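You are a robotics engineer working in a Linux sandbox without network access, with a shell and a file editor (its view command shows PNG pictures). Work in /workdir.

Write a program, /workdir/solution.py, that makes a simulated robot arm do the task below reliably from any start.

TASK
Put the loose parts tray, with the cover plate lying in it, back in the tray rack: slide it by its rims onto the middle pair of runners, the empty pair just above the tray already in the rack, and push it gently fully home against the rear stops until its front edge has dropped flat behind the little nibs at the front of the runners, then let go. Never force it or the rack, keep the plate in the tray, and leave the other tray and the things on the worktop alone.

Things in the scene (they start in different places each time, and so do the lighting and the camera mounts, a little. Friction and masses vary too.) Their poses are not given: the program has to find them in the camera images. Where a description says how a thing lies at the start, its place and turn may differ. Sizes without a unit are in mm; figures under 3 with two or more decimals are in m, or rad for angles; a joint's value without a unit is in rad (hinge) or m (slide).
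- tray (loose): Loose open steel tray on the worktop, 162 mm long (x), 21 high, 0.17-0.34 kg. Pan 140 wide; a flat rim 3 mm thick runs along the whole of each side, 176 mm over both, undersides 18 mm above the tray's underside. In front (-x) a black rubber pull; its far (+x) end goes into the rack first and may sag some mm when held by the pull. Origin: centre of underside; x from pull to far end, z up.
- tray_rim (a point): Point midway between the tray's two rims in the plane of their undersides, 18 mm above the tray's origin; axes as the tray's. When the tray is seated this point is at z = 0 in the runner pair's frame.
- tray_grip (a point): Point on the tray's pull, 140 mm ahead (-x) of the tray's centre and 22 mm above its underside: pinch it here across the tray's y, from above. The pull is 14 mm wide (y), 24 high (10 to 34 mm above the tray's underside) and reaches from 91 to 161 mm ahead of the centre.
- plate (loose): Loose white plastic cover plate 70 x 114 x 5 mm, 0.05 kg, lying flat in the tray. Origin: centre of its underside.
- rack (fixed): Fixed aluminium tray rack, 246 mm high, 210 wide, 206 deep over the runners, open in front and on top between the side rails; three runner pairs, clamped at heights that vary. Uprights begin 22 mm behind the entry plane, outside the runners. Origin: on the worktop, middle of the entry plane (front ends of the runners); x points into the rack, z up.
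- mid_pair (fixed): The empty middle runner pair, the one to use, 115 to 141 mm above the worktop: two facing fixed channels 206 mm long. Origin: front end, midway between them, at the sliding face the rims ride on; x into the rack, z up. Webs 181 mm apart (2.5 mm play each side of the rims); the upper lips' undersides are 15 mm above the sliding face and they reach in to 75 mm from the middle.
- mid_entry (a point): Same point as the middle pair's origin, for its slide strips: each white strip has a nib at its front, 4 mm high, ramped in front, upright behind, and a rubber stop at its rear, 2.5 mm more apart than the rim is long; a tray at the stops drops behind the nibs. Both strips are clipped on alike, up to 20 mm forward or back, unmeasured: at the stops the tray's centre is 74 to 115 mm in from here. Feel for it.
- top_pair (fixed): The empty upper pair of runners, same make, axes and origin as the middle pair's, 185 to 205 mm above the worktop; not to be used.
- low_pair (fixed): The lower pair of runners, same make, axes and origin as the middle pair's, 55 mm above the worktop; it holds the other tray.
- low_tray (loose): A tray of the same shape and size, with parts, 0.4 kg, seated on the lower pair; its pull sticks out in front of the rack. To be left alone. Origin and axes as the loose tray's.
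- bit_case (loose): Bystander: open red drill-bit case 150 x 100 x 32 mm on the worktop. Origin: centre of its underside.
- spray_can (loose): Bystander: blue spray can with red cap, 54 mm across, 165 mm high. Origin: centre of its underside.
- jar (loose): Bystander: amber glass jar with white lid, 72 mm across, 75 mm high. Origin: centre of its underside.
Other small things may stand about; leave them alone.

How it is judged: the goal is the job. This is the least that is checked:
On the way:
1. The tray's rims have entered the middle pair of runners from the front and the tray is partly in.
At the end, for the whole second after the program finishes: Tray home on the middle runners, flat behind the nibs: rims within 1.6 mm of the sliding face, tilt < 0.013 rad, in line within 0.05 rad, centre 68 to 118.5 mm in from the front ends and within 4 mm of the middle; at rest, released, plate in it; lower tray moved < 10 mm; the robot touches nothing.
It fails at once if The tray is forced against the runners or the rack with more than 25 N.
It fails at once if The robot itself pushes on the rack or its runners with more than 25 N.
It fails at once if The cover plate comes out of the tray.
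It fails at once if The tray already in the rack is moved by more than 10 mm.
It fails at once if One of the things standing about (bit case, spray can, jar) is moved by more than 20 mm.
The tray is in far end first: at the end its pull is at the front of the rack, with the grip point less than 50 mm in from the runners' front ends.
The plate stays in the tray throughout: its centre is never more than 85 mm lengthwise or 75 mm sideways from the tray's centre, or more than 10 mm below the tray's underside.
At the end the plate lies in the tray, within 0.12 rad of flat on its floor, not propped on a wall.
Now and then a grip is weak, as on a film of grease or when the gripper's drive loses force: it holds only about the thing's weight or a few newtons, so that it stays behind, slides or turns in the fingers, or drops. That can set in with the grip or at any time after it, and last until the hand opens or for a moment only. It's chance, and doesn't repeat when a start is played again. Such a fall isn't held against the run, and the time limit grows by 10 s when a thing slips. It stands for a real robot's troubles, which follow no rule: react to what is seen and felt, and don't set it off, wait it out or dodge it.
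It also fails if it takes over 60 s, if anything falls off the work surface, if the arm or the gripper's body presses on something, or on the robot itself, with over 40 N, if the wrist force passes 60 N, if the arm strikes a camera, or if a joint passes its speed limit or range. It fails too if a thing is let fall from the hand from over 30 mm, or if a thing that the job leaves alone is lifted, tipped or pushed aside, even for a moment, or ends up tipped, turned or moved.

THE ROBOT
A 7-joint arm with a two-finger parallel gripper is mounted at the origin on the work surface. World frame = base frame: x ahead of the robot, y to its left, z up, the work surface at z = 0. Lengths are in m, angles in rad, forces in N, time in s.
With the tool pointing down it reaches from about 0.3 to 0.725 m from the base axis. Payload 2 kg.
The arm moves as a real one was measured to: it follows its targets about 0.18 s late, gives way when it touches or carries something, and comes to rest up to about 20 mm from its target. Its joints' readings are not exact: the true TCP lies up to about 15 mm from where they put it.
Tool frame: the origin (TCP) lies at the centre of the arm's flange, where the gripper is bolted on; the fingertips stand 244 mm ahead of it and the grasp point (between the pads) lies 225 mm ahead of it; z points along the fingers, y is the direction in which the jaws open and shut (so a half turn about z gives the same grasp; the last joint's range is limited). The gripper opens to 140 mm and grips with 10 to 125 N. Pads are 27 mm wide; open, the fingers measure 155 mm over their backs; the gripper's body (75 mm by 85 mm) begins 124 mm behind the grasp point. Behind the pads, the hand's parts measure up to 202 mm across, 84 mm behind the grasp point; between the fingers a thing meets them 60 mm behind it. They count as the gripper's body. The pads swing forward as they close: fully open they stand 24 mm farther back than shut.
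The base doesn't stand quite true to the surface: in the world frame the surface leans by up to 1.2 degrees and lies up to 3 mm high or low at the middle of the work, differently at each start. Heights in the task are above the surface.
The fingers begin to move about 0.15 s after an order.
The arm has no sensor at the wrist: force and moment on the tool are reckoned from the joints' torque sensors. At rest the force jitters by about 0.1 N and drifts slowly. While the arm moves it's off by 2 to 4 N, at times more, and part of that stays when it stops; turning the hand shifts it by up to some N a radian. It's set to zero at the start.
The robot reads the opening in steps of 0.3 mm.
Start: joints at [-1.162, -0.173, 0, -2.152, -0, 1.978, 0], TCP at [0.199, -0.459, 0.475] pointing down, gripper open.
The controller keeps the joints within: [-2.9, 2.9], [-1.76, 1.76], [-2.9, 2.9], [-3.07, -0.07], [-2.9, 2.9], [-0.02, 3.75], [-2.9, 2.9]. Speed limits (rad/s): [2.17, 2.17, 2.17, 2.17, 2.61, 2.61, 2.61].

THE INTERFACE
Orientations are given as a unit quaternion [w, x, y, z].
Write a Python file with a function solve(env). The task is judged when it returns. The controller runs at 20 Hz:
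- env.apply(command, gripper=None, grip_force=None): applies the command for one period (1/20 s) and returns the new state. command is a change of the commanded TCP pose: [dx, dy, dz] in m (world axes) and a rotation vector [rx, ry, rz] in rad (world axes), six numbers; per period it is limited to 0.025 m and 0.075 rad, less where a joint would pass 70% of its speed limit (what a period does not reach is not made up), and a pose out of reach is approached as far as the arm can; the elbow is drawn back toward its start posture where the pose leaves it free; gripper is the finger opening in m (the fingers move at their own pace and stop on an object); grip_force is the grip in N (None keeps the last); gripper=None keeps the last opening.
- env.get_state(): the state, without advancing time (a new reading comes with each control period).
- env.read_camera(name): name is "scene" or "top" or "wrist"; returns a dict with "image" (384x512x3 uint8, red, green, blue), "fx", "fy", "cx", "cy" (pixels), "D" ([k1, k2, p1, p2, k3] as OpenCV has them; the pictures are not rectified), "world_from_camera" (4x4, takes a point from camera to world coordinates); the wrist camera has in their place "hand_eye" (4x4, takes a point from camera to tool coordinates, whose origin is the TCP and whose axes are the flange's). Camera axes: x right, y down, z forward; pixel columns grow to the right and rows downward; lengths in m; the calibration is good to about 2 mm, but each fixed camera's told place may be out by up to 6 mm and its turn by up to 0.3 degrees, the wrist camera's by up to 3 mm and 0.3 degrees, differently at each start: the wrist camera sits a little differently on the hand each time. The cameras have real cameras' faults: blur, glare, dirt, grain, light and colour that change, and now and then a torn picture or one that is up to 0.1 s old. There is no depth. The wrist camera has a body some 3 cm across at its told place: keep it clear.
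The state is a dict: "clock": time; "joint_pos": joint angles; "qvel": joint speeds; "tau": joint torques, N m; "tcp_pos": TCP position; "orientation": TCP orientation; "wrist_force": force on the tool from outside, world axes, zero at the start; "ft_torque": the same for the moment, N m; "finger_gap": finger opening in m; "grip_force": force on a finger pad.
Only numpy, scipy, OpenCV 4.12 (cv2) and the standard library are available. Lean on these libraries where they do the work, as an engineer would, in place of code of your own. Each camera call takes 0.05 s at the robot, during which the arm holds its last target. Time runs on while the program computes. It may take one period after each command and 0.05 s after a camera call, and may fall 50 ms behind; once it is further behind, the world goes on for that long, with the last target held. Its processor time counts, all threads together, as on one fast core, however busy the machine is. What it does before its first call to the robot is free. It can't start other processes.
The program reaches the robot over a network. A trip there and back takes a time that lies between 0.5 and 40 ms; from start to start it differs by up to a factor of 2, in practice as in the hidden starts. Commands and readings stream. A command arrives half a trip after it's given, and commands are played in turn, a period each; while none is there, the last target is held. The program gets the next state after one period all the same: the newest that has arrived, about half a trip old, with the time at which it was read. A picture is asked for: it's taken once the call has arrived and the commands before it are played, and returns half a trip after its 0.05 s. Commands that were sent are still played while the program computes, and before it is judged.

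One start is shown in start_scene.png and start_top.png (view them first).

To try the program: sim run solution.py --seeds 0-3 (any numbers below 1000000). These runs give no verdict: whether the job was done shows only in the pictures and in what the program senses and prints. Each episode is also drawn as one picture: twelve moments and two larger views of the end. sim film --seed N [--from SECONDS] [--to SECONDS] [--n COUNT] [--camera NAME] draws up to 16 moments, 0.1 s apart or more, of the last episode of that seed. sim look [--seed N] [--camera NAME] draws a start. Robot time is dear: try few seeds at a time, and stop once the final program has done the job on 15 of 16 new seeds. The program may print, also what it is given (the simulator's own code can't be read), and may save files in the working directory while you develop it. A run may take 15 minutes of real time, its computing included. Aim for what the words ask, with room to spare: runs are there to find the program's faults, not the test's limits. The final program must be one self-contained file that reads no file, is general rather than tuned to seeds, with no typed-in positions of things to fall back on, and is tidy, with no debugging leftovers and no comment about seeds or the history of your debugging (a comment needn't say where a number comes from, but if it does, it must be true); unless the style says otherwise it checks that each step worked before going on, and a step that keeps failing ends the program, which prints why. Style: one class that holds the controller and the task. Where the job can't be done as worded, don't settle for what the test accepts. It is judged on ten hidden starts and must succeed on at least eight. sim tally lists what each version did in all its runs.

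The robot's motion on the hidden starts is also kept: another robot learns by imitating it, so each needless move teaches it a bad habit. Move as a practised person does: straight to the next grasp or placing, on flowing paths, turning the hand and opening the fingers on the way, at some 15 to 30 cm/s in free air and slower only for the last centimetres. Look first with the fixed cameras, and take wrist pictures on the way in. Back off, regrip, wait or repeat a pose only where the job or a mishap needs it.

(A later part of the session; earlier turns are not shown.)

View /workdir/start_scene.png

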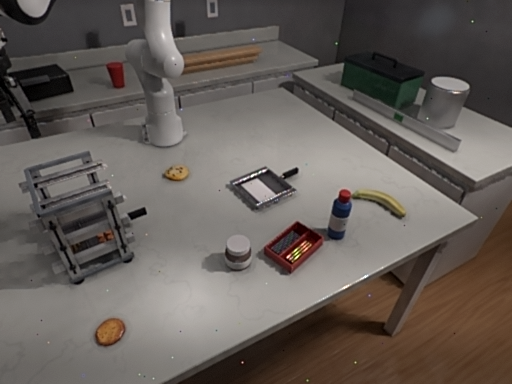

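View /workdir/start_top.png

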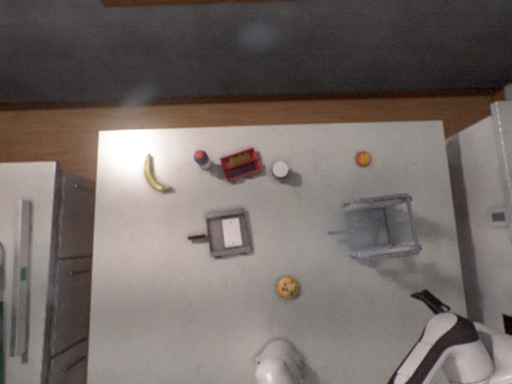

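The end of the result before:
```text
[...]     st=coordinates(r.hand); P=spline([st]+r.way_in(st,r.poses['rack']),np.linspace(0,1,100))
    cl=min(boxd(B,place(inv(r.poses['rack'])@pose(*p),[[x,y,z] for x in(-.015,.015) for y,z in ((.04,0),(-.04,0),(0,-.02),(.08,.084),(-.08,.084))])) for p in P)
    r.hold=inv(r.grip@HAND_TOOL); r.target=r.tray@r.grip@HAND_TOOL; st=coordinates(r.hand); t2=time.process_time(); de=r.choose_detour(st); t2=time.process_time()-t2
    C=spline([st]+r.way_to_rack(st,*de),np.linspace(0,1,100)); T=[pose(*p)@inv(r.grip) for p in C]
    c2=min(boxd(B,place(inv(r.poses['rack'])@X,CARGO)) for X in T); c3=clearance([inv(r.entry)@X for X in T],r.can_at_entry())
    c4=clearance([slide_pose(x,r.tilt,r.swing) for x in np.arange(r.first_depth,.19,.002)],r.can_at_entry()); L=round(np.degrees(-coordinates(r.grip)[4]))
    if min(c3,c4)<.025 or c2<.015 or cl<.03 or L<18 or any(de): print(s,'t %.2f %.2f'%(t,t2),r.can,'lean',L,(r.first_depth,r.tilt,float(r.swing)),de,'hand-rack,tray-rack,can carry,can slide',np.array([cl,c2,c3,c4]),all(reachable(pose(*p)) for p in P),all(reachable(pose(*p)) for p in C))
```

```bash
cd /workdir && echo '{}' > dev/cfg.txt && nproc && cat > dev/bw.py <<'E'
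import sys; sys.path[:0]=['dev','.']
from show import *; import solution as S
from multiprocessing import Pool
C=pickle.load(open('data/traycases.pkl','rb')); m=MODELS['tray']
d=variances(.007,.007,.004,.01,.01,.025)
def run(w):
    S.W.update(w); rng=np.random.default_rng(1); ok=[];mg=[];mb=[];per=[]
    for n,t,v,T in C:
        k=0
        for i in range(8):
            f=fit(v,m,T@moved(np.eye(4),np.sqrt(np.diag(d))*rng.standard_normal(6)),d)
            P=np.array([[-.14,0,.02],[.08,.08,.02],[.08,-.08,.02]]); e=np.linalg.norm(place(f.pose,P)-place(T,P),axis=1).max()
            (mg if e<.007 else mb).append(f.match); k+=e<.007
        per.append(k)
    return w,np.mean(per)/8,np.percentile(mg,[0,10,50]).round(2).tolist(),np.percentile(mb or [0],[50,90,100]).round(2).tolist(),''.join(map(str,per))
b=dict(black=3,out=1,cont=.6,crease=.6,sat=10,wrong=.3)
Ws=[dict(b,black=1.5,crease=.25,sat=16),b]+[dict(b,**{k:v}) for k,vs in dict(black=(2,4.5),cont=(1,),crease=(.45,1),sat=(6,16),wrong=(.1,.7)).items() for v in vs]
for r in Pool(4).map(run,Ws): print(*r)
E
python3 dev/bw.py
```

```text
4
{'black': 1.5, 'out': 1, 'cont': 0.6, 'crease': 0.25, 'sat': 16, 'wrong': 0.3} 0.8870967741935484 [0.32, 0.41, 0.45] [0.43, 0.5, 0.51] 7838778888881888885728886887888
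{'black': 3, 'out': 1, 'cont': 0.6, 'crease': 0.6, 'sat': 10, 'wrong': 0.3} 0.9475806451612904 [0.24, 0.49, 0.53] [0.45, 0.56, 0.56] 7668878888888868888888886885888
{'black': 2, 'out': 1, 'cont': 0.6, 'crease': 0.6, 'sat': 10, 'wrong': 0.3} 0.9717741935483871 [0.26, 0.45, 0.5] [0.41, 0.54, 0.54] 8678888888888888888888886886888
{'black': 4.5, 'out': 1, 'cont': 0.6, 'crease': 0.6, 'sat': 10, 'wrong': 0.3} 0.9475806451612904 [0.46, 0.51, 0.55] [0.5, 0.52, 0.57] 7748778888888868888888886887888
{'black': 3, 'out': 1, 'cont': 1, 'crease': 0.6, 'sat': 10, 'wrong': 0.3} 0.9516129032258065 [0.24, 0.48, 0.53] [0.45, 0.56, 0.56] 7858878888888868888888886885888
{'black': 3, 'out': 1, 'cont': 0.6, 'crease': 0.45, 'sat': 10, 'wrong': 0.3} 0.9435483870967742 [0.23, 0.5, 0.54] [0.46, 0.54, 0.56] 7758878888887868888868886887888
{'black': 3, 'out': 1, 'cont': 0.6, 'crease': 1, 'sat': 10, 'wrong': 0.3} 0.9354838709677419 [0.26, 0.46, 0.51] [0.48, 0.56, 0.57] 7768888888888868888884886884888
{'black': 3, 'out': 1, 'cont': 0.6, 'crease': 0.6, 'sat': 6, 'wrong': 0.3} 0.967741935483871 [0.29, 0.54, 0.59] [0.51, 0.61, 0.62] 8878878888888868888888886886888
{'black': 3, 'out': 1, 'cont': 0.6, 'crease': 0.6, 'sat': 16, 'wrong': 0.3} 0.9435483870967742 [0.2, 0.42, 0.46] [0.4, 0.47, 0.49] 7558878888888878888878886886888
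{'black': 3, 'out': 1, 'cont': 0.6, 'crease': 0.6, 'sat': 10, 'wrong': 0.1} 0.9395161290322581 [0.24, 0.48, 0.51] [0.45, 0.49, 0.54] 7578868888888878888878886887885
{'black': 3, 'out': 1, 'cont': 0.6, 'crease': 0.6, 'sat': 10, 'wrong': 0.7} 0.9475806451612904 [0.44, 0.5, 0.55] [0.45, 0.57, 0.58] 8838788888888868888887887885888
```

```bash
cd /workdir && cat > dev/bw2.py <<'E'
import sys; sys.path[:0]=['dev','.']
from show import *; import solution as S
from multiprocessing import Pool
C=pickle.load(open('data/traycases.pkl','rb')); m=MODELS['tray']
d=variances(.007,.007,.004,.01,.01,.025)
S.W.update(dict(black=2,out=1,cont=.6,crease=.6,sat=8,wrong=.3)); rng=np.random.default_rng(1)
for n,t,v,T in C:
    bad=[];good=[]
    for i in range(24):
        f=fit(v,m,T@moved(np.eye(4),np.sqrt(np.diag(d))*rng.standard_normal(6)),d)
        P=np.array([[-.14,0,.02],[.08,.08,.02],[.08,-.08,.02]]); e=np.linalg.norm(place(f.pose,P)-place(T,P),axis=1).max()
        if e>.007: bad.append((round(float(f.match),2),(twist_between(np.eye(4),inv(T)@f.pose)*1e3).round().tolist()))
        else: good.append(f.match)
    print(n,round(t,1),np.round(np.median(good),2),len(bad),sorted(bad)[-2:])
# survey error vs wrist
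for n in range(1,13):
    D=load(n); F=[f for f in D['fits'] if f['phase']=='reach_for_pull']
    r=[f for f in F if f['name']=='rack']; t=[f for f in F if f['name']=='tray']; c=[c for c in C if c[0]==n]
    if not t or not r: continue
    print(n,'rack first innov',twist_between(r[0]['guess'],r[0]['pose'])*1e3,'tray innov',twist_between(t[0]['guess'],c[-1][3])*1e3, 'sd',np.sqrt(np.diag(t[0]['doubt']))*1e3)
E
python3 dev/bw2.py
```

```text
1 4.8 0.49 0 []
1 4.5 0.45 3 [(0.42, [6.0, -0.0, 3.0, 12.0, -20.0, -4.0]), (0.44, [6.0, -0.0, 3.0, 3.0, -26.0, -3.0])]
1 4.2 0.44 2 [(0.4, [-4.0, 4.0, -5.0, 14.0, 3.0, 23.0]), (0.42, [-3.0, 2.0, -8.0, 12.0, -11.0, 15.0])]
2 5.1 0.54 0 []
2 4.8 0.52 1 [(0.43, [-10.0, -2.0, 8.0, -8.0, -20.0, -13.0])]
2 4.6 0.51 3 [(0.47, [-4.0, -1.0, 6.0, 3.0, -6.0, -13.0]), (0.48, [-4.0, -1.0, 6.0, -2.0, -3.0, -11.0])]
3 4.8 0.58 0 []
3 4.6 0.53 0 []
5 5.0 0.53 1 [(0.21, [-3.0, -4.0, 1.0, -1.0, 16.0, 65.0])]
5 4.7 0.5 0 []
6 4.7 0.6 0 []
6 4.4 0.6 0 []
6 4.1 0.66 0 []
7 5.3 0.55 0 []
7 5.1 0.53 1 [(0.22, [2.0, 19.0, -2.0, 13.0, -0.0, 35.0])]
7 4.8 0.47 2 [(0.36, [-15.0, 0.0, -0.0, -10.0, 7.0, 3.0]), (0.37, [-14.0, 0.0, 0.0, -2.0, 11.0, 1.0])]
8 4.8 0.59 0 []
8 4.4 0.61 0 []
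8 4.1 0.62 0 []
9 5.8 0.55 0 []
9 5.5 0.57 3 [(0.49, [7.0, 0.0, 0.0, 0.0, 5.0, -1.0]), (0.5, [1.0, 2.0, 6.0, 12.0, -30.0, 10.0])]
9 5.2 0.5 2 [(0.49, [-3.0, -2.0, 8.0, -5.0, -3.0, -15.0]), (0.49, [-3.0, -2.0, 9.0, 0.0, 1.0, -15.0])]
10 6.0 0.54 0 []
10 5.7 0.53 2 [(0.25, [4.0, 14.0, -4.0, -3.0, 13.0, 5.0]), (0.28, [0.0, -10.0, -0.0, 11.0, 2.0, 14.0])]
10 5.3 0.55 1 [(0.29, [3.0, 9.0, -8.0, 2.0, 1.0, -40.0])]
11 6.1 0.54 1 [(0.24, [2.0, 15.0, -3.0, 8.0, -10.0, 11.0])]
11 5.8 0.58 0 []
11 5.4 0.6 4 [(0.57, [-9.0, -0.0, -0.0, -15.0, 1.0, 3.0]), (0.58, [-9.0, 0.0, 0.0, 10.0, -5.0, -1.0])]
12 6.0 0.51 0 []
12 5.7 0.52 1 [(0.33, [1.0, 16.0, -1.0, 13.0, -5.0, 13.0])]
12 5.4 0.53 4 [(0.33, [0.0, -15.0, -1.0, -4.0, -10.0, -9.0]), (0.48, [-6.0, -2.0, 8.0, 1.0, -3.0, -13.0])]
1 rack first innov [-13.8  -5.   -7.4   4.7   7.6   4.4] tray innov [ 1.  -4.8 -2.  -6.2  5.8  8.4] sd [11.2  8.2 11.6 12.2 12.6 27.1]
2 rack first innov [-17.3  -2.6  -5.3   7.2   6.9   4. ] tray innov [ -4.3  -2.1  -2.9  -2.7 -28.   -1.6] sd [10.7  7.7 10.8 11.9 11.8 27.1]
3 rack first innov [  8.3   7.4   1.9  11.2 -21.1  37.3] tray innov [  1.3  -5.9  -6.2 -20.8 -37.  -22.4] sd [ 9.5  8.6  9.6 14.  13.6 27.5]
5 rack first innov [  3.3 -11.   12.1  -6.2   3.4 -24.6] tray innov [ -4.5  -1.7   3.7 -11.2   6.8 -53.4] sd [ 8.8  7.9  9.8 12.2 12.1 26.8]
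6 rack first innov [ 10.6  -6.7  11.1   2.3 -10.3   3.8] tray innov [ 5.2 -7.9  0.4 -7.  12.7  4.4] sd [10.6  8.3  7.5 12.8 16.6 27.4]
7 rack first innov [  5.4 -20.9   9.3  -1.6  12.6  -8.6] tray innov [ 7.1 -9.4 -0.8  3.3 16.3 -6.6] sd [ 9.7  7.8  9.  12.7 11.9 26.7]
8 rack first innov [10.9 -5.7 10.2 -1.9 -8.9  2.5] tray innov [  5.7  -4.2  -0.5 -10.5   5.4   5.8] sd [10.   8.6  9.2 12.6 15.9 27.5]
9 rack first innov [-3.4  0.1 10.   9.5 13.7 -8.4] tray innov [13.4 -6.1  8.5 -8.5 -8.  47.2] sd [10.3  9.   9.3 12.9 12.6 27.8]
10 rack first innov [ -8.7 -11.5  12.3   1.3  14.1  -2.1] tray innov [ 13.6  -0.6  -2.3  -0.5 -13.7  92.2] sd [ 9.7  8.   8.9 12.4 12.1 26.6]
11 rack first innov [ 2.9 -9.7  6.9  3.4  5.3 -7.7] tray innov [  8.2 -10.    3.5  -6.8  14.8  14.4] sd [ 9.7  8.4  8.6 12.5 12.1 26.4]
12 rack first innov [ -1.1 -17.8   1.5  -1.5   1.    3.8] tray innov [ 1.2 -4.6  0.6 17.5  0.1  6.4] sd [10.   8.1  9.1 12.1 11.9 27.1]
```

```bash
cd /workdir && cat > /tmp/e.py <<'E'
import sys; sys.path.insert(0,'dev'); import ed; from ed import *
rep("""PAN = (-78, 78, -67, 67, 3, 21, 0)
W=dict(black=1.5,out=1,cont=.6,crease=.25,sat=16,wrong=.3)
""","")
rep("""SLIDE_RANGES = np.linspace([0.113, 0.183, 0.086], [0.143, 0.207, 0.102], 61).T

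""","""SLIDE_RANGES = np.linspace([0.113, 0.183, 0.086], [0.143, 0.207, 0.102], 61).T
PAN = (-78, 78, -67, 67, 3, 21, 0)  # the hollow in the tray
""")
rep("[W['black'],W['out'],W['cont']], W['crease'])","[2, 1, 0.6], model.crease_weight)")
rep("np.float32(W['wrong'])","np.float32(0.3)")
rep("height / (height + W['sat'])","height / (height + 10)")
rep("def build_model(boxes, step, hollows=()):","def build_model(boxes, step, crease_weight, hollows=()):")
rep("box_part=parts[:len(boxes)],\n","box_part=parts[:len(boxes)], crease_weight=crease_weight,\n")
rep("""{"rack": build_model(rack_boxes(), 0.022), "tray": build_model(tray_boxes(), 0.018, [PAN])}""","""{"rack": build_model(rack_boxes(), 0.022, 0.25),
                       "tray": build_model(tray_boxes(), 0.018, 0.6, [PAN])}""")
rep("""PINCH = twists_at""","""# What the survey leaves in doubt: for the worktop with all that stands on it, and for each thing on it.
WORKTOP_DOUBT = variances(0.005, 0.005, 0.003, 0.01, 0.01, 0.004)
STANDING_DOUBT = variances(0.005, 0.005, 0.0015, 0.004, 0.004, 0.03)
PINCH = twists_at""")
rep("""                self.can = place(inv(self.poses["rack"]), [*find_can(views), 0])
""","""                shared = np.vstack([twists_at(self.poses[name], np.eye(6), (rack + tray)[:3, 3] / 2) for name in SLOTS])
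                self.doubt[:12, :12] = shared @ WORKTOP_DOUBT @ shared.T + block_diag(STANDING_DOUBT, STANDING_DOUBT)
                self.can = place(inv(self.poses["rack"]), [*find_can(views), 0])
""")
rep("block_diag(SURVEY_DOUBT, SURVEY_DOUBT, variances(","block_diag(np.zeros((12, 12)), variances(")
save()
E
python3 /tmp/e.py; sed -i 's/0.022), "tray": build_model(tray_boxes(), 0.018,\[PAN\])/0.022,.25), "tray": build_model(tray_boxes(), 0.018,.6,[PAN])/' dev/show.py
cat > dev/replay.py <<'E'
import sys; sys.path[:0]=['dev','.']
from show import *; import solution as S,time
C=pickle.load(open('data/traycases.pkl','rb')); f0=S.fit; last=[]
def fit(*a,**k):
    t=time.process_time(); f=f0(*a,**k); f.cpu=time.process_time()-t; last.append(f); return f
S.fit=fit
for n in map(int,sys.argv[1:] or range(1,13)):
    D=load(n); P=D['pics']
    class E:
        def get_state(s): return D['log'][0]['state']
        def read_camera(s,c): return P[{'wrist':0,'top':1,'scene':2}[c]]
    r=TrayRacker(E()); r.survey(); print('log',n,'survey',[round(f.match,2) for f in last[-13:]] if 0 else '',r.models['rack'].slides*1e3); t0=r.poses['tray']; r0=r.poses['rack']
    for f in D['fits']:
        if f['phase']!='reach_for_pull' or f['t']>7: continue
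        v=view_of(D,f); v.joints,v.joint_speeds=f['joints'],f['qv']; last.clear(); g=r.poses[f['name']]; ok=r.observe(v,f['name'])
        c=[c for c in C if c[0]==n and c[1]==f['t'] and f['name']=='tray']
        s='  %.1f %s %s m=%s cpu %.0f'%(f['t'],f['name'],ok,[round(float(x.match),2) for x in last],sum(x.cpu for x in last)*1e3)
        if c:
            T=inv(c[0][2].pose)@c[0][3]; Tn=inv(r.camera_pose(v.joints))@r.poses['tray']
            print(s,'prior err',twist_between(np.eye(4),inv(T)@inv(v.pose)@g)*1e3,'grip err',(place(inv(T)@Tn,GRIP_POINT)-GRIP_POINT)*1e3)
        else: print(s,'vs old',twist_between(np.eye(4),inv(inv(f['cam'])@f['pose'])@inv(v.pose)@last[-1].pose)*1e3,'old m %.2f'%f['match'])
    print('  slides',r.models['rack'].slides*1e3,'final old',D['fits'][-1]['slides']*1e3,[f for f in D['fits'] if f['name']=='rack'][-1]['slides']*1e3)
E
python3 dev/replay.py
```

```text
Traceback (most recent call last):
  File "/workdir/dev/replay.py", line 12, in <module>
    r=TrayRacker(E()); r.survey(); print('log',n,'survey',[round(f.match,2) for f in last[-13:]] if 0 else '',r.models['rack'].slides*1e3); t0=r.poses['tray']; r0=r.poses['rack']
  File "/workdir/solution.py", line 490, in __init__
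    self.hand_eye = env.read_camera("wrist")["hand_eye"]
                    ~~~~~~~~~~~~~~~~~~~~~~~~^^^^^^^^^^^^
KeyError: 'hand_eye'
```

```bash
cd /workdir && sed -i "s/return P\[{'wrist':0,'top':1,'scene':2}\[c\]\]/return [p for p in P if 'hand_eye' in p][0] if c=='wrist' else [p for p in P if 'hand_eye' not in p][c=='scene']/" dev/replay.py && python3 dev/replay.py
```

```text
log 1 survey  [137.5 199.8  93.2]
  1.4 rack True m=[0.38] cpu 65 vs old [ -2.   -2.6  -4.5 -13.7  -8.9  20.7] old m 0.28
  3.1 rack True m=[0.33] cpu 86 vs old [-0.6  0.4  0.8 -0.8 -1.2 -2. ] old m 0.23
  3.4 rack True m=[0.33] cpu 82 vs old [  4.5   0.   -0.9  -2.  -19.5   0. ] old m 0.24
  3.6 rack True m=[0.36] cpu 76 vs old [-1.3 -0.3  0.3 -0.8 -8.5  5.6] old m 0.28
  3.9 rack True m=[0.31] cpu 53 vs old [-2.7 -0.4 -0.2 -2.1 -8.8  5. ] old m 0.30
  4.2 tray True m=[0.39] cpu 39 prior err [ -8.7  -3.4   2.5   6.1   9.2 -16.5] grip err [ 0.8 -1.7  1.9]
  4.5 tray True m=[0.41] cpu 35 prior err [  2.5   1.6   0.9 -11.5  -4.4  15.5] grip err [ 1.2 -0.2  1.4]
  4.8 tray True m=[0.46] cpu 25 prior err [ 0.1  2.1 -2.5 13.1  7.5  6.4] grip err [0.4 0.5 1.5]
  slides [137.5 200.2  93.7] final old [128. 195.  94.] [138.  200.6  92.9]
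log 2 survey  [128.5 191.8  93.2]
  0.8 rack True m=[0.37] cpu 63 vs old [ 0.7 -1.8  1.1  1.4 -1.7 12.2] old m 0.28
  2.6 rack True m=[0.46] cpu 84 vs old [-0.3  0.7  0.8  2.7  1.1 -1.8] old m 0.35
  2.9 rack True m=[0.46] cpu 68 vs old [-0.8  0.1  0.9  0.6  1.1  0.2] old m 0.37
  3.2 rack True m=[0.47] cpu 59 vs old [-1.   0.1  0.9  0.6  1.6  0.1] old m 0.38
  3.5 rack True m=[0.42] cpu 56 vs old [-1.6  0.1  0.2  1.5  1.1  0.8] old m 0.35
  3.8 rack True m=[0.44] cpu 33 vs old [-0.4  0.   0.3  0.8  2.   0.2] old m 0.37
  4.0 rack True m=[0.42] cpu 40 vs old [-1.1 -0.1  0.4  0.4  0.2  0.9] old m 0.36
  4.6 tray True m=[0.47] cpu 44 prior err [ -4.1   3.6   5.4 -17.8  21.    6.1] grip err [-6.   0.6  8.6]
  4.8 tray True m=[0.48] cpu 33 prior err [-5.8 -0.7  4.  -6.6  3.3 -9.5] grip err [-0.8 -0.2  6.2]
  5.1 tray True m=[0.51] cpu 23 prior err [-0.6 -0.1  3.4 -8.8  7.4 -3.5] grip err [-0.5  0.5  2.1]
  slides [129.5 193.   94. ] final old [128. 195.  94.] [129.  193.   94.3]
log 3 survey  [122.5 193.4  93.5]
  4.3 rack True m=[0.44] cpu 36 vs old [-0.1  0.2 -0.3  4.1  1.5  2.6] old m 0.37
  4.6 tray True m=[0.5] cpu 36 prior err [ -6.4   2.    6.6 -14.3  34.9  22.1] grip err [-0.  -1.   6.4]
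  4.8 tray True m=[0.55] cpu 29 prior err [-0.4 -0.2  2.  -3.5  5.9  2.5] grip err [ 0.1 -0.1  1.9]
  slides [122.5 193.4  93.7] final old [128. 195.  94.] [122.5 193.4  93.7]
Traceback (most recent call last):
  File "/workdir/dev/replay.py", line 12, in <module>
    r=TrayRacker(E()); r.survey(); print('log',n,'survey',[round(f.match,2) for f in last[-13:]] if 0 else '',r.models['rack'].slides*1e3); t0=r.poses['tray']; r0=r.poses['rack']
  File "/workdir/solution.py", line 490, in __init__
    self.hand_eye = env.read_camera("wrist")["hand_eye"]
                    ~~~~~~~~~~~~~~~^^^^^^^^^
  File "/workdir/dev/replay.py", line 11, in read_camera
    def read_camera(s,c): return [p for p in P if 'hand_eye' in p][0] if c=='wrist' else [p for p in P if 'hand_eye' not in p][c=='scene']
                                 ~~~~~~~~~~~~~~~~~~~~~~~~~~~~~~~~~^^^
IndexError: list index out of range
```

```bash
cd /workdir && python3 dev/replay.py 5 6 7 8 9 10 11 12
```

```text
log 5 survey  [117.5 202.6  94.3]
  3.6 rack True m=[0.39] cpu 85 vs old [ 0.5  0.1 -0.6 -0.3 -5.8 -0.6] old m 0.34
  3.9 rack True m=[0.44] cpu 78 vs old [ 0.3  0.1 -0.2  0.3 -2.3 -0.7] old m 0.38
  4.2 rack True m=[0.43] cpu 57 vs old [ 0.2  0.2 -0.3  0.8 -1.8 -0.8] old m 0.37
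  4.5 rack True m=[0.44] cpu 48 vs old [ 0.1  0.1 -0.2  0.9 -1.4 -0.6] old m 0.38
  4.7 tray True m=[0.47] cpu 41 prior err [-3.2  4.4  0.5  0.7 11.9 44.1] grip err [-0.3 -0.   1.3]
  5.0 tray True m=[0.5] cpu 21 prior err [ 0.   0.6  1.9  2.6 -0.  -0. ] grip err [-0.2  0.1  1.4]
  slides [117.  202.2  94.5] final old [128. 195.  94.] [117.  201.8  94.5]
log 6 survey  [139.5 205.4  94.3]
  3.6 rack True m=[0.36] cpu 72 vs old [ 0.4  0.3 -0.2  0.4 -0.6 -1.6] old m 0.32
  3.9 rack True m=[0.44] cpu 87 vs old [ 0.8  0.4 -0.7  0.7 -6.  -2.5] old m 0.37
  4.1 tray True m=[0.63] cpu 29 prior err [ -5.2  -4.8   1.7  10.9  -0.3 -21.2] grip err [-0.5  0.   1. ]
  4.4 tray True m=[0.56] cpu 30 prior err [  4.2   1.4   2.9  27.4 -16.3   0.5] grip err [1.6 0.  0.3]
  4.7 tray True m=[0.55] cpu 26 prior err [ 2.1  1.2  2.3 24.  -8.  -3.9] grip err [0.4 0.3 0.4]
  4.9 tray True m=[0.54] cpu 26 vs old [ 0.  -0.   0.1  0.4 -4.6 -0.1] old m 0.48
  slides [139.  205.   94.5] final old [128. 195.  94.] [139.  205.   94.5]
log 7 survey  [135.  201.4  95.1]
  3.5 rack True m=[0.43] cpu 91 vs old [  0.9   0.4  -2.6  -1.6 -17.6  -2.4] old m 0.37
  3.7 rack True m=[0.51] cpu 81 vs old [ 0.8  0.2 -0.8 -0.1 -7.3 -2.2] old m 0.46
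  4.0 rack True m=[0.45] cpu 59 vs old [ 0.6  0.3 -0.6  0.4 -5.5 -2.7] old m 0.40
  4.3 rack True m=[0.43] cpu 52 vs old [ 0.6  0.3 -0.5  0.4 -3.1 -1.9] old m 0.37
  4.8 tray True m=[0.45] cpu 40 prior err [-7.3 -2.4  4.3  7.3 -3.   2.6] grip err [1.2 0.3 3.1]
  5.1 tray True m=[0.5] cpu 35 prior err [ 3.2  0.7  3.4  1.2  0.6 -0.7] grip err [0.4 0.3 0.8]
  5.3 tray True m=[0.52] cpu 24 prior err [ 0.2  0.   0.3  0.4  5.8 -0.7] grip err [0.1 0.1 0.7]
  slides [135.5 202.2  94.5] final old [128. 195.  94.] [135.5 202.2  94.8]
log 8 survey  [139.5 205.4  94.3]
  3.5 rack True m=[0.32] cpu 85 vs old [  8.8   2.3 -10.4 -28.6   5.6   4.4] old m 0.31
  3.8 rack True m=[0.35] cpu 92 vs old [  2.9   0.3  -5.  -21.3   5.3  10.7] old m 0.34
  4.1 rack True m=[0.35] cpu 55 vs old [  2.5   0.9  -3.3 -24.4   8.1   7.9] old m 0.31
  4.1 tray True m=[0.58] cpu 25 prior err [ -6.5  -3.6  -1.5 -14.7  18.1 -33.9] grip err [-0.9 -0.2  0.2]
  4.4 tray True m=[0.58] cpu 24 prior err [ 4.2  0.1  0.4  0.9  2.  -2.3] grip err [ 0.6 -0.2 -0.6]
  4.8 tray True m=[0.56] cpu 19 prior err [ 0.8 -0.2 -2.3 -4.2  5.8 -4.3] grip err [ 0.1  0.2 -1.5]
  5.1 tray True m=[0.55] cpu 20 vs old [ 5.1  0.   0.2 -4.2 -1.9  1.5] old m 0.49
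  slides [138.5 203.8  93.7] final old [128. 195.  94.] [139.  205.   94.8]
log 9 survey  [122.  201.8  94.8]
  3.5 rack True m=[0.45] cpu 78 vs old [  5.8   0.6  -1.9   1.  -19.3  -4.2] old m 0.38
  3.8 rack True m=[0.49] cpu 77 vs old [ 1.3  0.2 -1.   0.5 -9.4 -0.4] old m 0.41
  4.1 rack True m=[0.49] cpu 58 vs old [ 1.   0.  -0.8  0.2 -6.6 -0.3] old m 0.42
  4.5 rack True m=[0.39] cpu 43 vs old [  5.2   0.1  -0.4  -0.2 -17.4   2.1] old m 0.32
  5.2 tray True m=[0.48] cpu 38 prior err [ -4.5  -9.9  -5.1  -8.2   3.4 -39.4] grip err [-5.4 -1.  -4.9]
  5.5 tray True m=[0.53] cpu 30 prior err [ -0.2   0.9   5.2   0.8 -19.1   3.5] grip err [ 0.4 -0.3  1.4]
  5.8 tray True m=[0.52] cpu 26 prior err [ 0.4  0.4  3.1 -4.4 -2.8  2.9] grip err [ 0.3 -0.   2.4]
  slides [121.5 201.   94.8] final old [128. 195.  94.] [121.5 201.   94.5]
log 10 survey  [128.5 205.4  94.3]
  3.6 rack True m=[0.41] cpu 77 vs old [ 0.   0.2 -0.2  0.5 -2.7 -1.2] old m 0.34
  3.9 rack True m=[0.49] cpu 73 vs old [-1.2  0.   0.3  0.3  0.4  0.3] old m 0.43
  4.2 rack True m=[0.49] cpu 51 vs old [-2.1  0.   0.3  0.2  3.7 -0.2] old m 0.43
  4.6 rack True m=[0.44] cpu 43 vs old [-1.7 -0.1 -0.  -0.2  4.5 -0.1] old m 0.39
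  4.9 rack True m=[0.44] cpu 34 vs old [-1.4 -0.1 -0.1 -0.7  4.7 -0.3] old m 0.37
  5.3 tray True m=[0.45] cpu 34 prior err [ -6.2 -12.4   8.7 -16.3  10.3 -87.7] grip err [-6.3  0.1 10.5]
  5.7 tray True m=[0.49] cpu 30 prior err [ -5.7  -0.5   8.9  -5.7  14.7 -11.5] grip err [-1.2 -0.  12.8]
  6.0 tray True m=[0.44] cpu 23 prior err [-0.1 -0.7 11.3 -0.1 12.1 -9.9] grip err [-0.1  1.  10.7]
  slides [128.5 205.   96.7] final old [128. 195.  94.] [128.  205.   94.5]
log 11 survey  [137.5 202.2  94. ]
  3.2 rack True m=[0.4] cpu 88 vs old [ 0.2  0.  -0.2 -0.2 -1.5 -0.3] old m 0.35
  3.6 rack True m=[0.47] cpu 70 vs old [ 0.5  0.  -0.3  0.1 -1.7 -0.3] old m 0.40
  3.9 rack True m=[0.48] cpu 53 vs old [ 0.1  0.  -0.1  0.  -0.9 -0.3] old m 0.41
  4.2 rack True m=[0.43] cpu 43 vs old [ 0.5  0.1 -0.3  0.6 -0.9  0.1] old m 0.37
  4.6 rack True m=[0.42] cpu 35 vs old [ 0.3  0.1 -0.2  0.5 -0.4  0.1] old m 0.35
  5.4 tray True m=[0.55] cpu 36 prior err [ -9.1  -7.6   2.4  11.8  17.8 -18.5] grip err [-6.6  0.4  3.7]
  5.8 tray True m=[0.54] cpu 31 prior err [-0.2  1.5  1.3  2.9 11.7 -4.3] grip err [-1.2  0.6  0.2]
  6.1 tray True m=[0.52] cpu 24 prior err [ 0.   0.9 -0.9 -2.7  3.8 -2. ] grip err [ 0.   0.4 -0.3]
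  slides [137.  202.2  94. ] final old [128. 195.  94.] [137.  202.2  94. ]
log 12 survey  [132.5 203.4  94. ]
  3.3 rack True m=[0.48] cpu 79 vs old [-0.1  0.1  0.   0.2  0.6 -0.9] old m 0.39
  3.6 rack True m=[0.49] cpu 68 vs old [ 0.1  0.  -0.   0.  -0.1 -0.3] old m 0.42
  4.0 rack True m=[0.51] cpu 51 vs old [-0.2 -0.   0.  -0.   0.6 -0. ] old m 0.44
  4.3 rack True m=[0.49] cpu 41 vs old [-0.1  0.  -0.1  0.1  0.4 -0. ] old m 0.43
  4.6 rack True m=[0.46] cpu 42 vs old [ 0.   0.   0.   0.2  0.6 -0.2] old m 0.39
  5.0 rack True m=[0.46] cpu 35 vs old [-0.  -0.   0.   0.1  0.8 -0.2] old m 0.39
  5.4 tray True m=[0.5] cpu 42 prior err [-3.4 -0.2  3.5 -0.6 -1.5 -2.6] grip err [ 1.7 -0.8  2.9]
  5.7 tray True m=[0.5] cpu 24 prior err [ 1.3 -1.1  2.5 -4.7  6.2  0.9] grip err [-0.1 -0.1  1.1]
  6.0 tray True m=[0.48] cpu 19 prior err [ 1.  -0.3 -0.4  2.9 10.3  0.3] grip err [ 0.6 -0.3  1. ]
  6.8 tray True m=[0.52] cpu 23 vs old [-6.4 16.2 11.1 -3.7 78.9 -4.8] old m 0.32
  slides [132.  203.   94.3] final old [128. 195.  94.] [132.  203.   94.3]
```

```bash
cd /workdir && cat >> dev/replay.py <<'E'
E
cat > dev/look10.py <<'E'
import sys; sys.argv=['x',sys.argv[1]]; exec(open('dev/replay.py').read().replace("        if c:\n","        if c:\n            IM.append(np.vstack([ov(D,dict(f,pose=c[0][3],match=f0(c[0][2],MODELS['tray'],c[0][3],CREEP,wide=False).match),2.2,(126,0,260,230)),ov(D,dict(f,cam=v.pose,pose=last[-1].pose,match=last[-1].match),2.2,(126,0,260,230))]))\n").replace("for n in map","IM=[]\nfor n in map"))
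cv2.imwrite('pics/o2.png',np.hstack(IM)[...,::-1])
E
python3 dev/look10.py 10 >/dev/null
```

View /workdir/pics/o2.png

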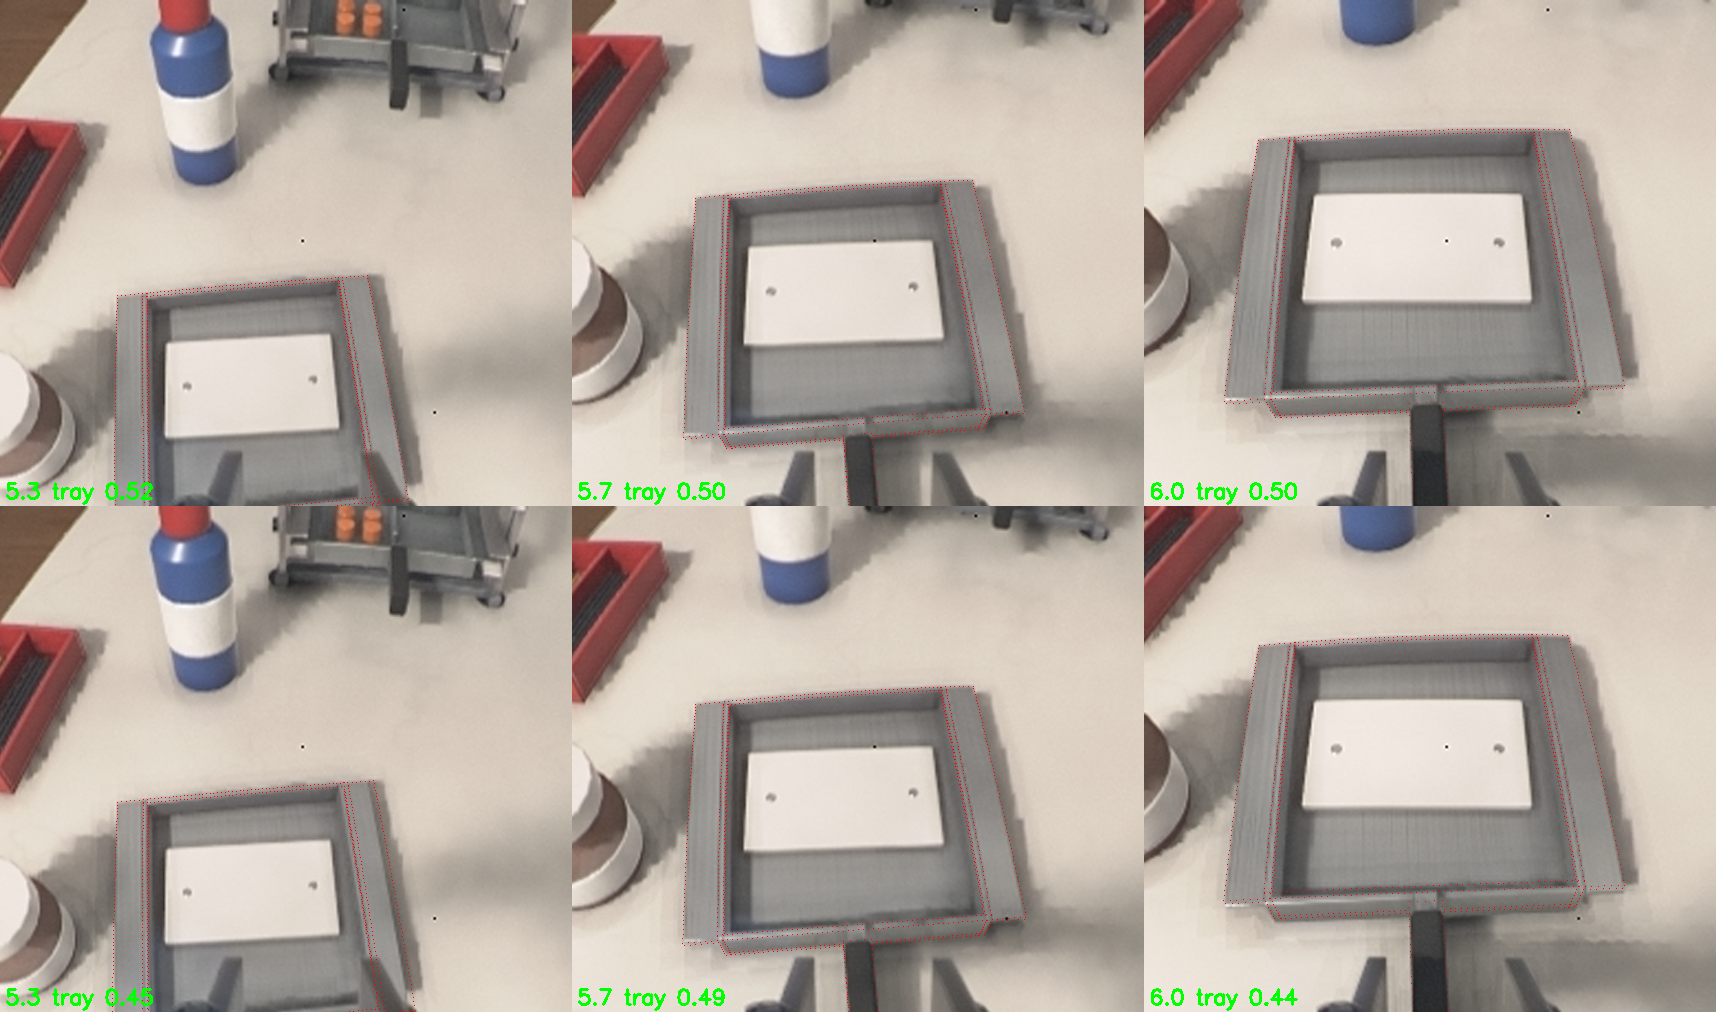

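```bash
cd /workdir && cat > dev/sv.py <<'E'
import sys; sys.path[:0]=['dev','.']
from show import *; import solution as S,time
C=pickle.load(open('data/traycases.pkl','rb'))
for n in (1,2,3,5,6,7,8,9,10,11,12):
    D=load(n); P=[p for p in D['pics'] if 'hand_eye' not in p]; V=[make_view(p,p['world_from_camera']) for p in P[:2]]
    T=[c for c in C if c[0]==n][0][3]; m=MODELS['tray']
    g=min(candidates(V,TRAY_OUTLINE,5),key=lambda g:np.linalg.norm((g-T)[:2,3])); e=lambda X:(twist_between(np.eye(4),inv(T)@X)*1e3)[[0,1,2,5]].round().astype(int).tolist()
    s='%d cand %s'%(n,e(g))
    for v in V:
        a=fit(v,m,g,SURVEY_DOUBT); d=variances(.007,.007,.003,.008,.008,.04)
        b=max((fit(v,m,g@pose(yaw=y),d) for y in(-.06,0,.06)),key=lambda f:f.match)
        s+=' | %s %.2f -> %s %.2f'%(e(a.pose),a.match,e(b.pose),b.match)
    print(s)
E
python3 dev/sv.py
```

```text
1 cand [-3, -9, -2, 23] | [-5, -1, -2, -17] 0.34 -> [-5, -1, -2, -22] 0.34 | [-5, -12, 1, 16] 0.44 -> [-5, -13, 0, 7] 0.43
2 cand [1, 3, 1, -3] | [-3, 7, 4, 11] 0.38 -> [-4, 8, 2, 13] 0.38 | [-7, 0, 4, 6] 0.40 -> [-8, 0, 2, 7] 0.39
3 cand [-2, 9, 4, 43] | [-6, 2, 5, 19] 0.42 -> [-6, 2, 5, 16] 0.42 | [-5, 4, 1, 15] 0.44 -> [-3, 4, 3, -2] 0.44
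5 cand [3, 5, -1, 50] | [0, 3, -2, 38] 0.38 -> [0, -5, -1, -20] 0.44 | [2, 0, 2, 14] 0.42 -> [1, -2, 0, -6] 0.43
6 cand [-2, -2, 1, 7] | [-3, -6, 3, -26] 0.45 -> [-4, -7, 1, -36] 0.46 | [-7, -7, 4, 2] 0.42 -> [-8, -9, 2, 0] 0.41
7 cand [-2, -2, 1, 1] | [-7, -7, 4, 0] 0.54 -> [-7, -7, 2, -3] 0.54 | [2, -5, 0, 2] 0.49 -> [3, -4, 1, 2] 0.49
8 cand [2, -2, 0, 4] | [0, -6, 2, -29] 0.45 -> [0, -7, 0, -39] 0.46 | [-3, -7, 3, -1] 0.42 -> [-4, -9, 1, -3] 0.41
9 cand [6, 16, 4, 30] | [3, 16, 4, 37] 0.27 -> [3, 4, 4, 54] 0.31 | [5, 10, 3, 17] 0.45 -> [5, 10, 3, -7] 0.46
10 cand [5, -12, -2, -84] | [0, -10, -2, -91] 0.35 -> [17, -15, -2, 4] 0.38 | [-1, -6, -3, -15] 0.41 -> [-1, -6, -2, 3] 0.43
11 cand [-1, -6, -2, -13] | [-2, -7, -2, -20] 0.42 -> [-2, -1, -2, 25] 0.43 | [-6, -5, -1, -4] 0.43 -> [-7, -6, -1, -1] 0.43
12 cand [10, -4, -7, -53] | [2, -2, -6, -8] 0.40 -> [2, -2, -7, -4] 0.40 | [4, -4, -8, 0] 0.40 -> [4, -4, -8, 8] 0.40
```

```bash
cd /workdir && cat > /tmp/e.py <<'E'
import sys; sys.path.insert(0,'dev'); import ed; from ed import *
between("    def best_fit(","    def vote(",'''    def best_fits(self, views, name, guesses):
        """The fits to each of the views from the guess that matches them best."""
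        trials = [[fit(view, self.models[name], guess, SURVEY_DOUBT) for view in views] for guess in guesses]
        return max(trials, key=lambda fits: np.prod([f.match + 0.03 for f in fits]), default=[])

    def survey(self):
        """Find the rack, the tray and the spray can with the fixed cameras."""
        for _ in range(3):
            views = self.fixed_views()
            racks = self.best_fits(views, "rack", candidates(views, RACK_OUTLINE, 3))
            outside = [T for T in candidates(views, TRAY_OUTLINE, 5)
                       if np.linalg.norm((T - racks[0].pose @ pose(0.09))[:2, 3]) > 0.15]
            trays = self.best_fits(views, "tray", outside[:3])
            if trays and min(np.mean([f.match for f in fits]) for fits in (racks, trays)) > 0.2:
                break
        else:
            raise Failure("the fixed cameras do not show the rack and the tray")
        rack, tray = (pose(*coordinates(found.pose) * [1, 1, 0, 0, 0, 1])
                      for found in (racks[0], max(trays, key=lambda f: f.match)))
        self.poses = {"rack": rack, "tray": tray}
        shared = np.vstack([twists_at(T, np.eye(6), (rack + tray)[:3, 3] / 2) for T in (rack, tray)])
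        self.doubt[:12, :12] = shared @ WORKTOP_DOUBT @ shared.T + block_diag(STANDING_DOUBT, STANDING_DOUBT)
        self.can = place(inv(rack), [*find_can(views), 0])
        self.vote(views[-1], fit(views[-1], self.models["rack"], rack, SURVEY_DOUBT).pose)
        self.take_state(self.env.get_state())
        self.update_frames(1)

''')
rep("STANDING_DOUBT = variances(0.005, 0.005, 0.0015, 0.004, 0.004, 0.03)","STANDING_DOUBT = variances(0.005, 0.005, 0.003, 0.005, 0.005, 0.025)")
rep("""        found = fit(view, model, T, sensitivity @ self.doubt @ sensitivity.T + noise + SEARCH_MARGIN, blocker)
""","""        spread = sensitivity @ self.doubt @ sensitivity.T + noise
        found = fit(view, model, T, spread + SEARCH_MARGIN, blocker)
        if found.match < SURE_MATCH[name] and self.held is None:
            # Earlier fits may have settled on shadows, so a wider search can overrule them.
            other = fit(view, model, T, spread + SURVEY_DOUBT)
            if other.match > 1.06 * found.match:
                found = other
                self.doubt[SLOTS[name], SLOTS[name]] += SURVEY_DOUBT
""")
rep("GOOD_MATCH = 0.25\n","GOOD_MATCH = 0.28\nSURE_MATCH = {\"rack\": 0.39, \"tray\": 0.55}\n")
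save()
E
python3 /tmp/e.py; python3 dev/replay.py 1 2 3 5 6 7 8 9 10 11 12 | grep -v "rack True m=\[0.[0-9]*\] "
```

```text
log 1 survey  [137.5 199.8  93.2]
  1.4 rack True m=[0.38, 0.38] cpu 105 vs old [ -2.3  -2.4  -5.1 -13.8  -8.7  20.5] old m 0.28
  3.1 rack True m=[0.33, 0.33] cpu 163 vs old [-0.7  0.4  1.1 -1.4 -2.2 -2.5] old m 0.23
  3.4 rack True m=[0.33, 0.33] cpu 154 vs old [  4.1  -0.2  -0.7  -2.9 -17.7   0. ] old m 0.24
  3.6 rack True m=[0.36, 0.36] cpu 142 vs old [-1.1 -0.2  0.1 -0.6 -8.5  4.9] old m 0.28
  3.9 rack True m=[0.32, 0.33] cpu 116 vs old [ 0.3 -0.3 -0.2 -1.9 -3.1  1.9] old m 0.30
  4.2 tray True m=[0.42, 0.42] cpu 100 prior err [ -8.4 -14.3   3.3   6.5   9.5  19.6] grip err [ 1.5 -0.6  3.7]
  4.5 tray True m=[0.42, 0.4] cpu 96 prior err [  3.1   0.9   2.7 -11.4  -3.3   1.1] grip err [1.4 0.4 3.9]
  4.8 tray True m=[0.46, 0.46] cpu 76 prior err [ 0.2  1.9 -0.2 13.2 10.1  0.7] grip err [0.3 1.  3. ]
  slides [137.5 200.2  93.7] final old [128. 195.  94.] [138.  200.6  92.9]
log 2 survey  [128.5 191.8  93.2]
  0.8 rack True m=[0.37, 0.37] cpu 107 vs old [ 0.7 -1.8  1.2  1.4 -1.5 12.4] old m 0.28
  4.6 tray True m=[0.47, 0.47] cpu 85 prior err [ -8.1  -3.1   6.  -18.   20.4   0.5] grip err [-5.7  0.5  9.1]
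  4.8 tray True m=[0.48, 0.49] cpu 76 prior err [ -5.6  -0.8   4.8  -6.4   1.9 -10.1] grip err [-0.4 -0.3  7.3]
  5.1 tray True m=[0.51, 0.52] cpu 70 prior err [-0.2 -0.3  4.6 -8.6  6.3 -4.1] grip err [-0.5  0.5  2.1]
  slides [129.5 193.   94. ] final old [128. 195.  94.] [129.  193.   94.3]
log 3 survey  [122.5 193.4  93.5]
  4.6 tray True m=[0.49, 0.49] cpu 86 prior err [ -5.9   4.4   6.5 -15.1  34.5  20.4] grip err [-0.4 -0.8  5.9]
  4.8 tray True m=[0.55, 0.55] cpu 71 prior err [-0.8  0.1  1.2 -3.3  8.1  2.7] grip err [ 0.1 -0.1  1.9]
  slides [122.5 193.4  93.7] final old [128. 195.  94.] [122.5 193.4  93.7]
log 5 survey  [117.5 202.6  94.3]
  4.7 tray True m=[0.47, 0.47] cpu 61 prior err [-1.   1.7 -0.6  1.2 12.  18.8] grip err [-0.4  0.   0.4]
  5.0 tray True m=[0.5, 0.5] cpu 48 prior err [-0.1  0.6  1.   3.1 -0.6 -0.4] grip err [-0.2  0.2  1. ]
  slides [117.  202.2  94.5] final old [128. 195.  94.] [117.  201.8  94.5]
log 6 survey  [139.5 205.4  94.3]
  3.6 rack True m=[0.36, 0.36] cpu 142 vs old [ 0.5  0.3  0.1  0.4  2.4 -1.2] old m 0.32
  4.1 tray True m=[0.63] cpu 14 prior err [ -5.4  -4.9   0.9  11.1   1.  -21.4] grip err [-1.5 -0.3  0.3]
  4.4 tray True m=[0.54, 0.56] cpu 62 prior err [  3.2   1.1   2.   27.2 -14.7   1.1] grip err [ 3.9 -0.2  0. ]
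  4.7 tray True m=[0.55, 0.56] cpu 70 prior err [ 4.5  0.9  2.1 23.9 -8.8 -4. ] grip err [ 0.1 -0.3 -1.9]
  4.9 tray True m=[0.54, 0.51] cpu 76 vs old [-0.4 -0.  -0.4  1.6  3.4  0.1] old m 0.48
  slides [139.  204.6  94.5] final old [128. 195.  94.] [139.  205.   94.5]
log 7 survey  [135.  201.4  95.1]
  4.8 tray True m=[0.45, 0.45] cpu 87 prior err [-7.4 -2.5  3.4  8.  -3.4  2.7] grip err [-0.   0.2  1.3]
  5.1 tray True m=[0.5, 0.5] cpu 84 prior err [ 2.   0.5  1.4  1.4  1.1 -0.8] grip err [ 0.2  0.1 -0. ]
  5.3 tray True m=[0.52, 0.52] cpu 67 prior err [ 0.  -0.1 -0.5  0.8  6.1 -0.9] grip err [-0.  -0.   0.2]
  slides [135.5 202.2  94.5] final old [128. 195.  94.] [135.5 202.2  94.8]
log 8 survey  [139.5 205.4  94.3]
  3.5 rack True m=[0.31, 0.32] cpu 155 vs old [  8.6   1.8 -10.1 -29.9   6.8   5.8] old m 0.31
  3.8 rack True m=[0.38, 0.43] cpu 191 vs old [ 1.3  0.4 -0.4 -1.4 -7.8 -4.4] old m 0.34
  4.1 rack True m=[0.36, 0.37] cpu 139 vs old [ 0.9  0.6 -0.1 -1.6 -2.2 -5.3] old m 0.31
  4.1 tray True m=[0.58] cpu 40 prior err [ -3.5  -4.7  -2.9 -13.1  18.8 -27.9] grip err [-1.7 -0.8 -0.9]
  4.4 tray True m=[0.58] cpu 33 prior err [ 3.7  0.  -1.1  3.2  1.9 -1.8] grip err [-0.6 -1.3 -4. ]
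  4.8 tray True m=[0.56] cpu 27 prior err [ 0.  -0.9 -5.8 -2.5  7.  -3.6] grip err [-0.1  0.2 -3.3]
  5.1 tray True m=[0.55, 0.55] cpu 83 vs old [ 5.1  0.   0.2 -1.8 -3.4  1.1] old m 0.49
  slides [138.5 203.8  94. ] final old [128. 195.  94.] [139.  205.   94.8]
log 9 survey  [122.  201.8  94.8]
  4.5 rack True m=[0.39, 0.39] cpu 94 vs old [ 0.2 -0.  -0.1 -0.7  2.7 -0.8] old m 0.32
  5.2 tray True m=[0.49, 0.49] cpu 77 prior err [ -6.5  -8.4  -3.7 -13.5  10.6 -37.1] grip err [-5.1 -1.  -3.4]
  5.5 tray True m=[0.53, 0.54] cpu 80 prior err [  0.    1.2   5.7  -4.3 -12.5   3.6] grip err [ 0.2 -0.2  1.9]
  5.8 tray True m=[0.52, 0.52] cpu 85 prior err [ 0.2  0.7  3.  -6.8  1.7  2.9] grip err [0.3 0.1 2.8]
  slides [121.5 201.   94.5] final old [128. 195.  94.] [121.5 201.   94.5]
log 10 survey  [128.5 205.4  94.3]
  5.3 tray True m=[0.45, 0.51] cpu 83 prior err [ -6.8  -8.5   6.9 -15.6  10.2 -11.8] grip err [ 1.3 -0.9  4.4]
  5.7 tray True m=[0.5, 0.5] cpu 87 prior err [ 2.   0.1  3.1  1.1 11.8 -1.2] grip err [0.1 0.3 0.9]
  6.0 tray True m=[0.51, 0.51] cpu 76 prior err [1.1 0.9 0.1 4.4 7.  0.7] grip err [ 0.8  0.2 -0.5]
  slides [128.5 205.   96.4] final old [128. 195.  94.] [128.  205.   94.5]
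log 11 survey  [137.5 202.2  94. ]
  5.4 tray True m=[0.54, 0.57] cpu 92 prior err [-13.   -5.4   1.2  12.3  16.6  -2.6] grip err [-9.4 -0.2  1.3]
  5.8 tray True m=[0.54, 0.54] cpu 94 prior err [-2.9  0.9 -0.5  2.7  7.8 -4.1] grip err [-1.6  0.6 -0.2]
  6.1 tray True m=[0.51, 0.51] cpu 83 prior err [-0.4  0.9 -1.3 -3.2  3.4 -2. ] grip err [-0.1  0.5 -0.4]
  slides [137.  202.2  94. ] final old [128. 195.  94.] [137.  202.2  94. ]
log 12 survey  [132.5 203.4  94. ]
  5.4 tray True m=[0.5, 0.5] cpu 82 prior err [-3.4 -0.2  3.2 -0.7 -2.4 -2.5] grip err [ 1.  -0.5  1.8]
  5.7 tray True m=[0.5, 0.5] cpu 77 prior err [ 0.7 -0.7  1.4 -3.9  6.   1.3] grip err [-0.1 -0.2  0.7]
  6.0 tray True m=[0.48, 0.48] cpu 70 prior err [ 1.  -0.3 -0.8  4.4 10.2  0.2] grip err [ 0.6 -0.3  0.9]
  6.8 tray True m=[0.52, 0.52] cpu 69 vs old [-6.4 16.2 11.  -3.2 78.  -4.2] old m 0.32
  slides [132.  203.   94.3] final old [128. 195.  94.] [132.  203.   94.3]
```

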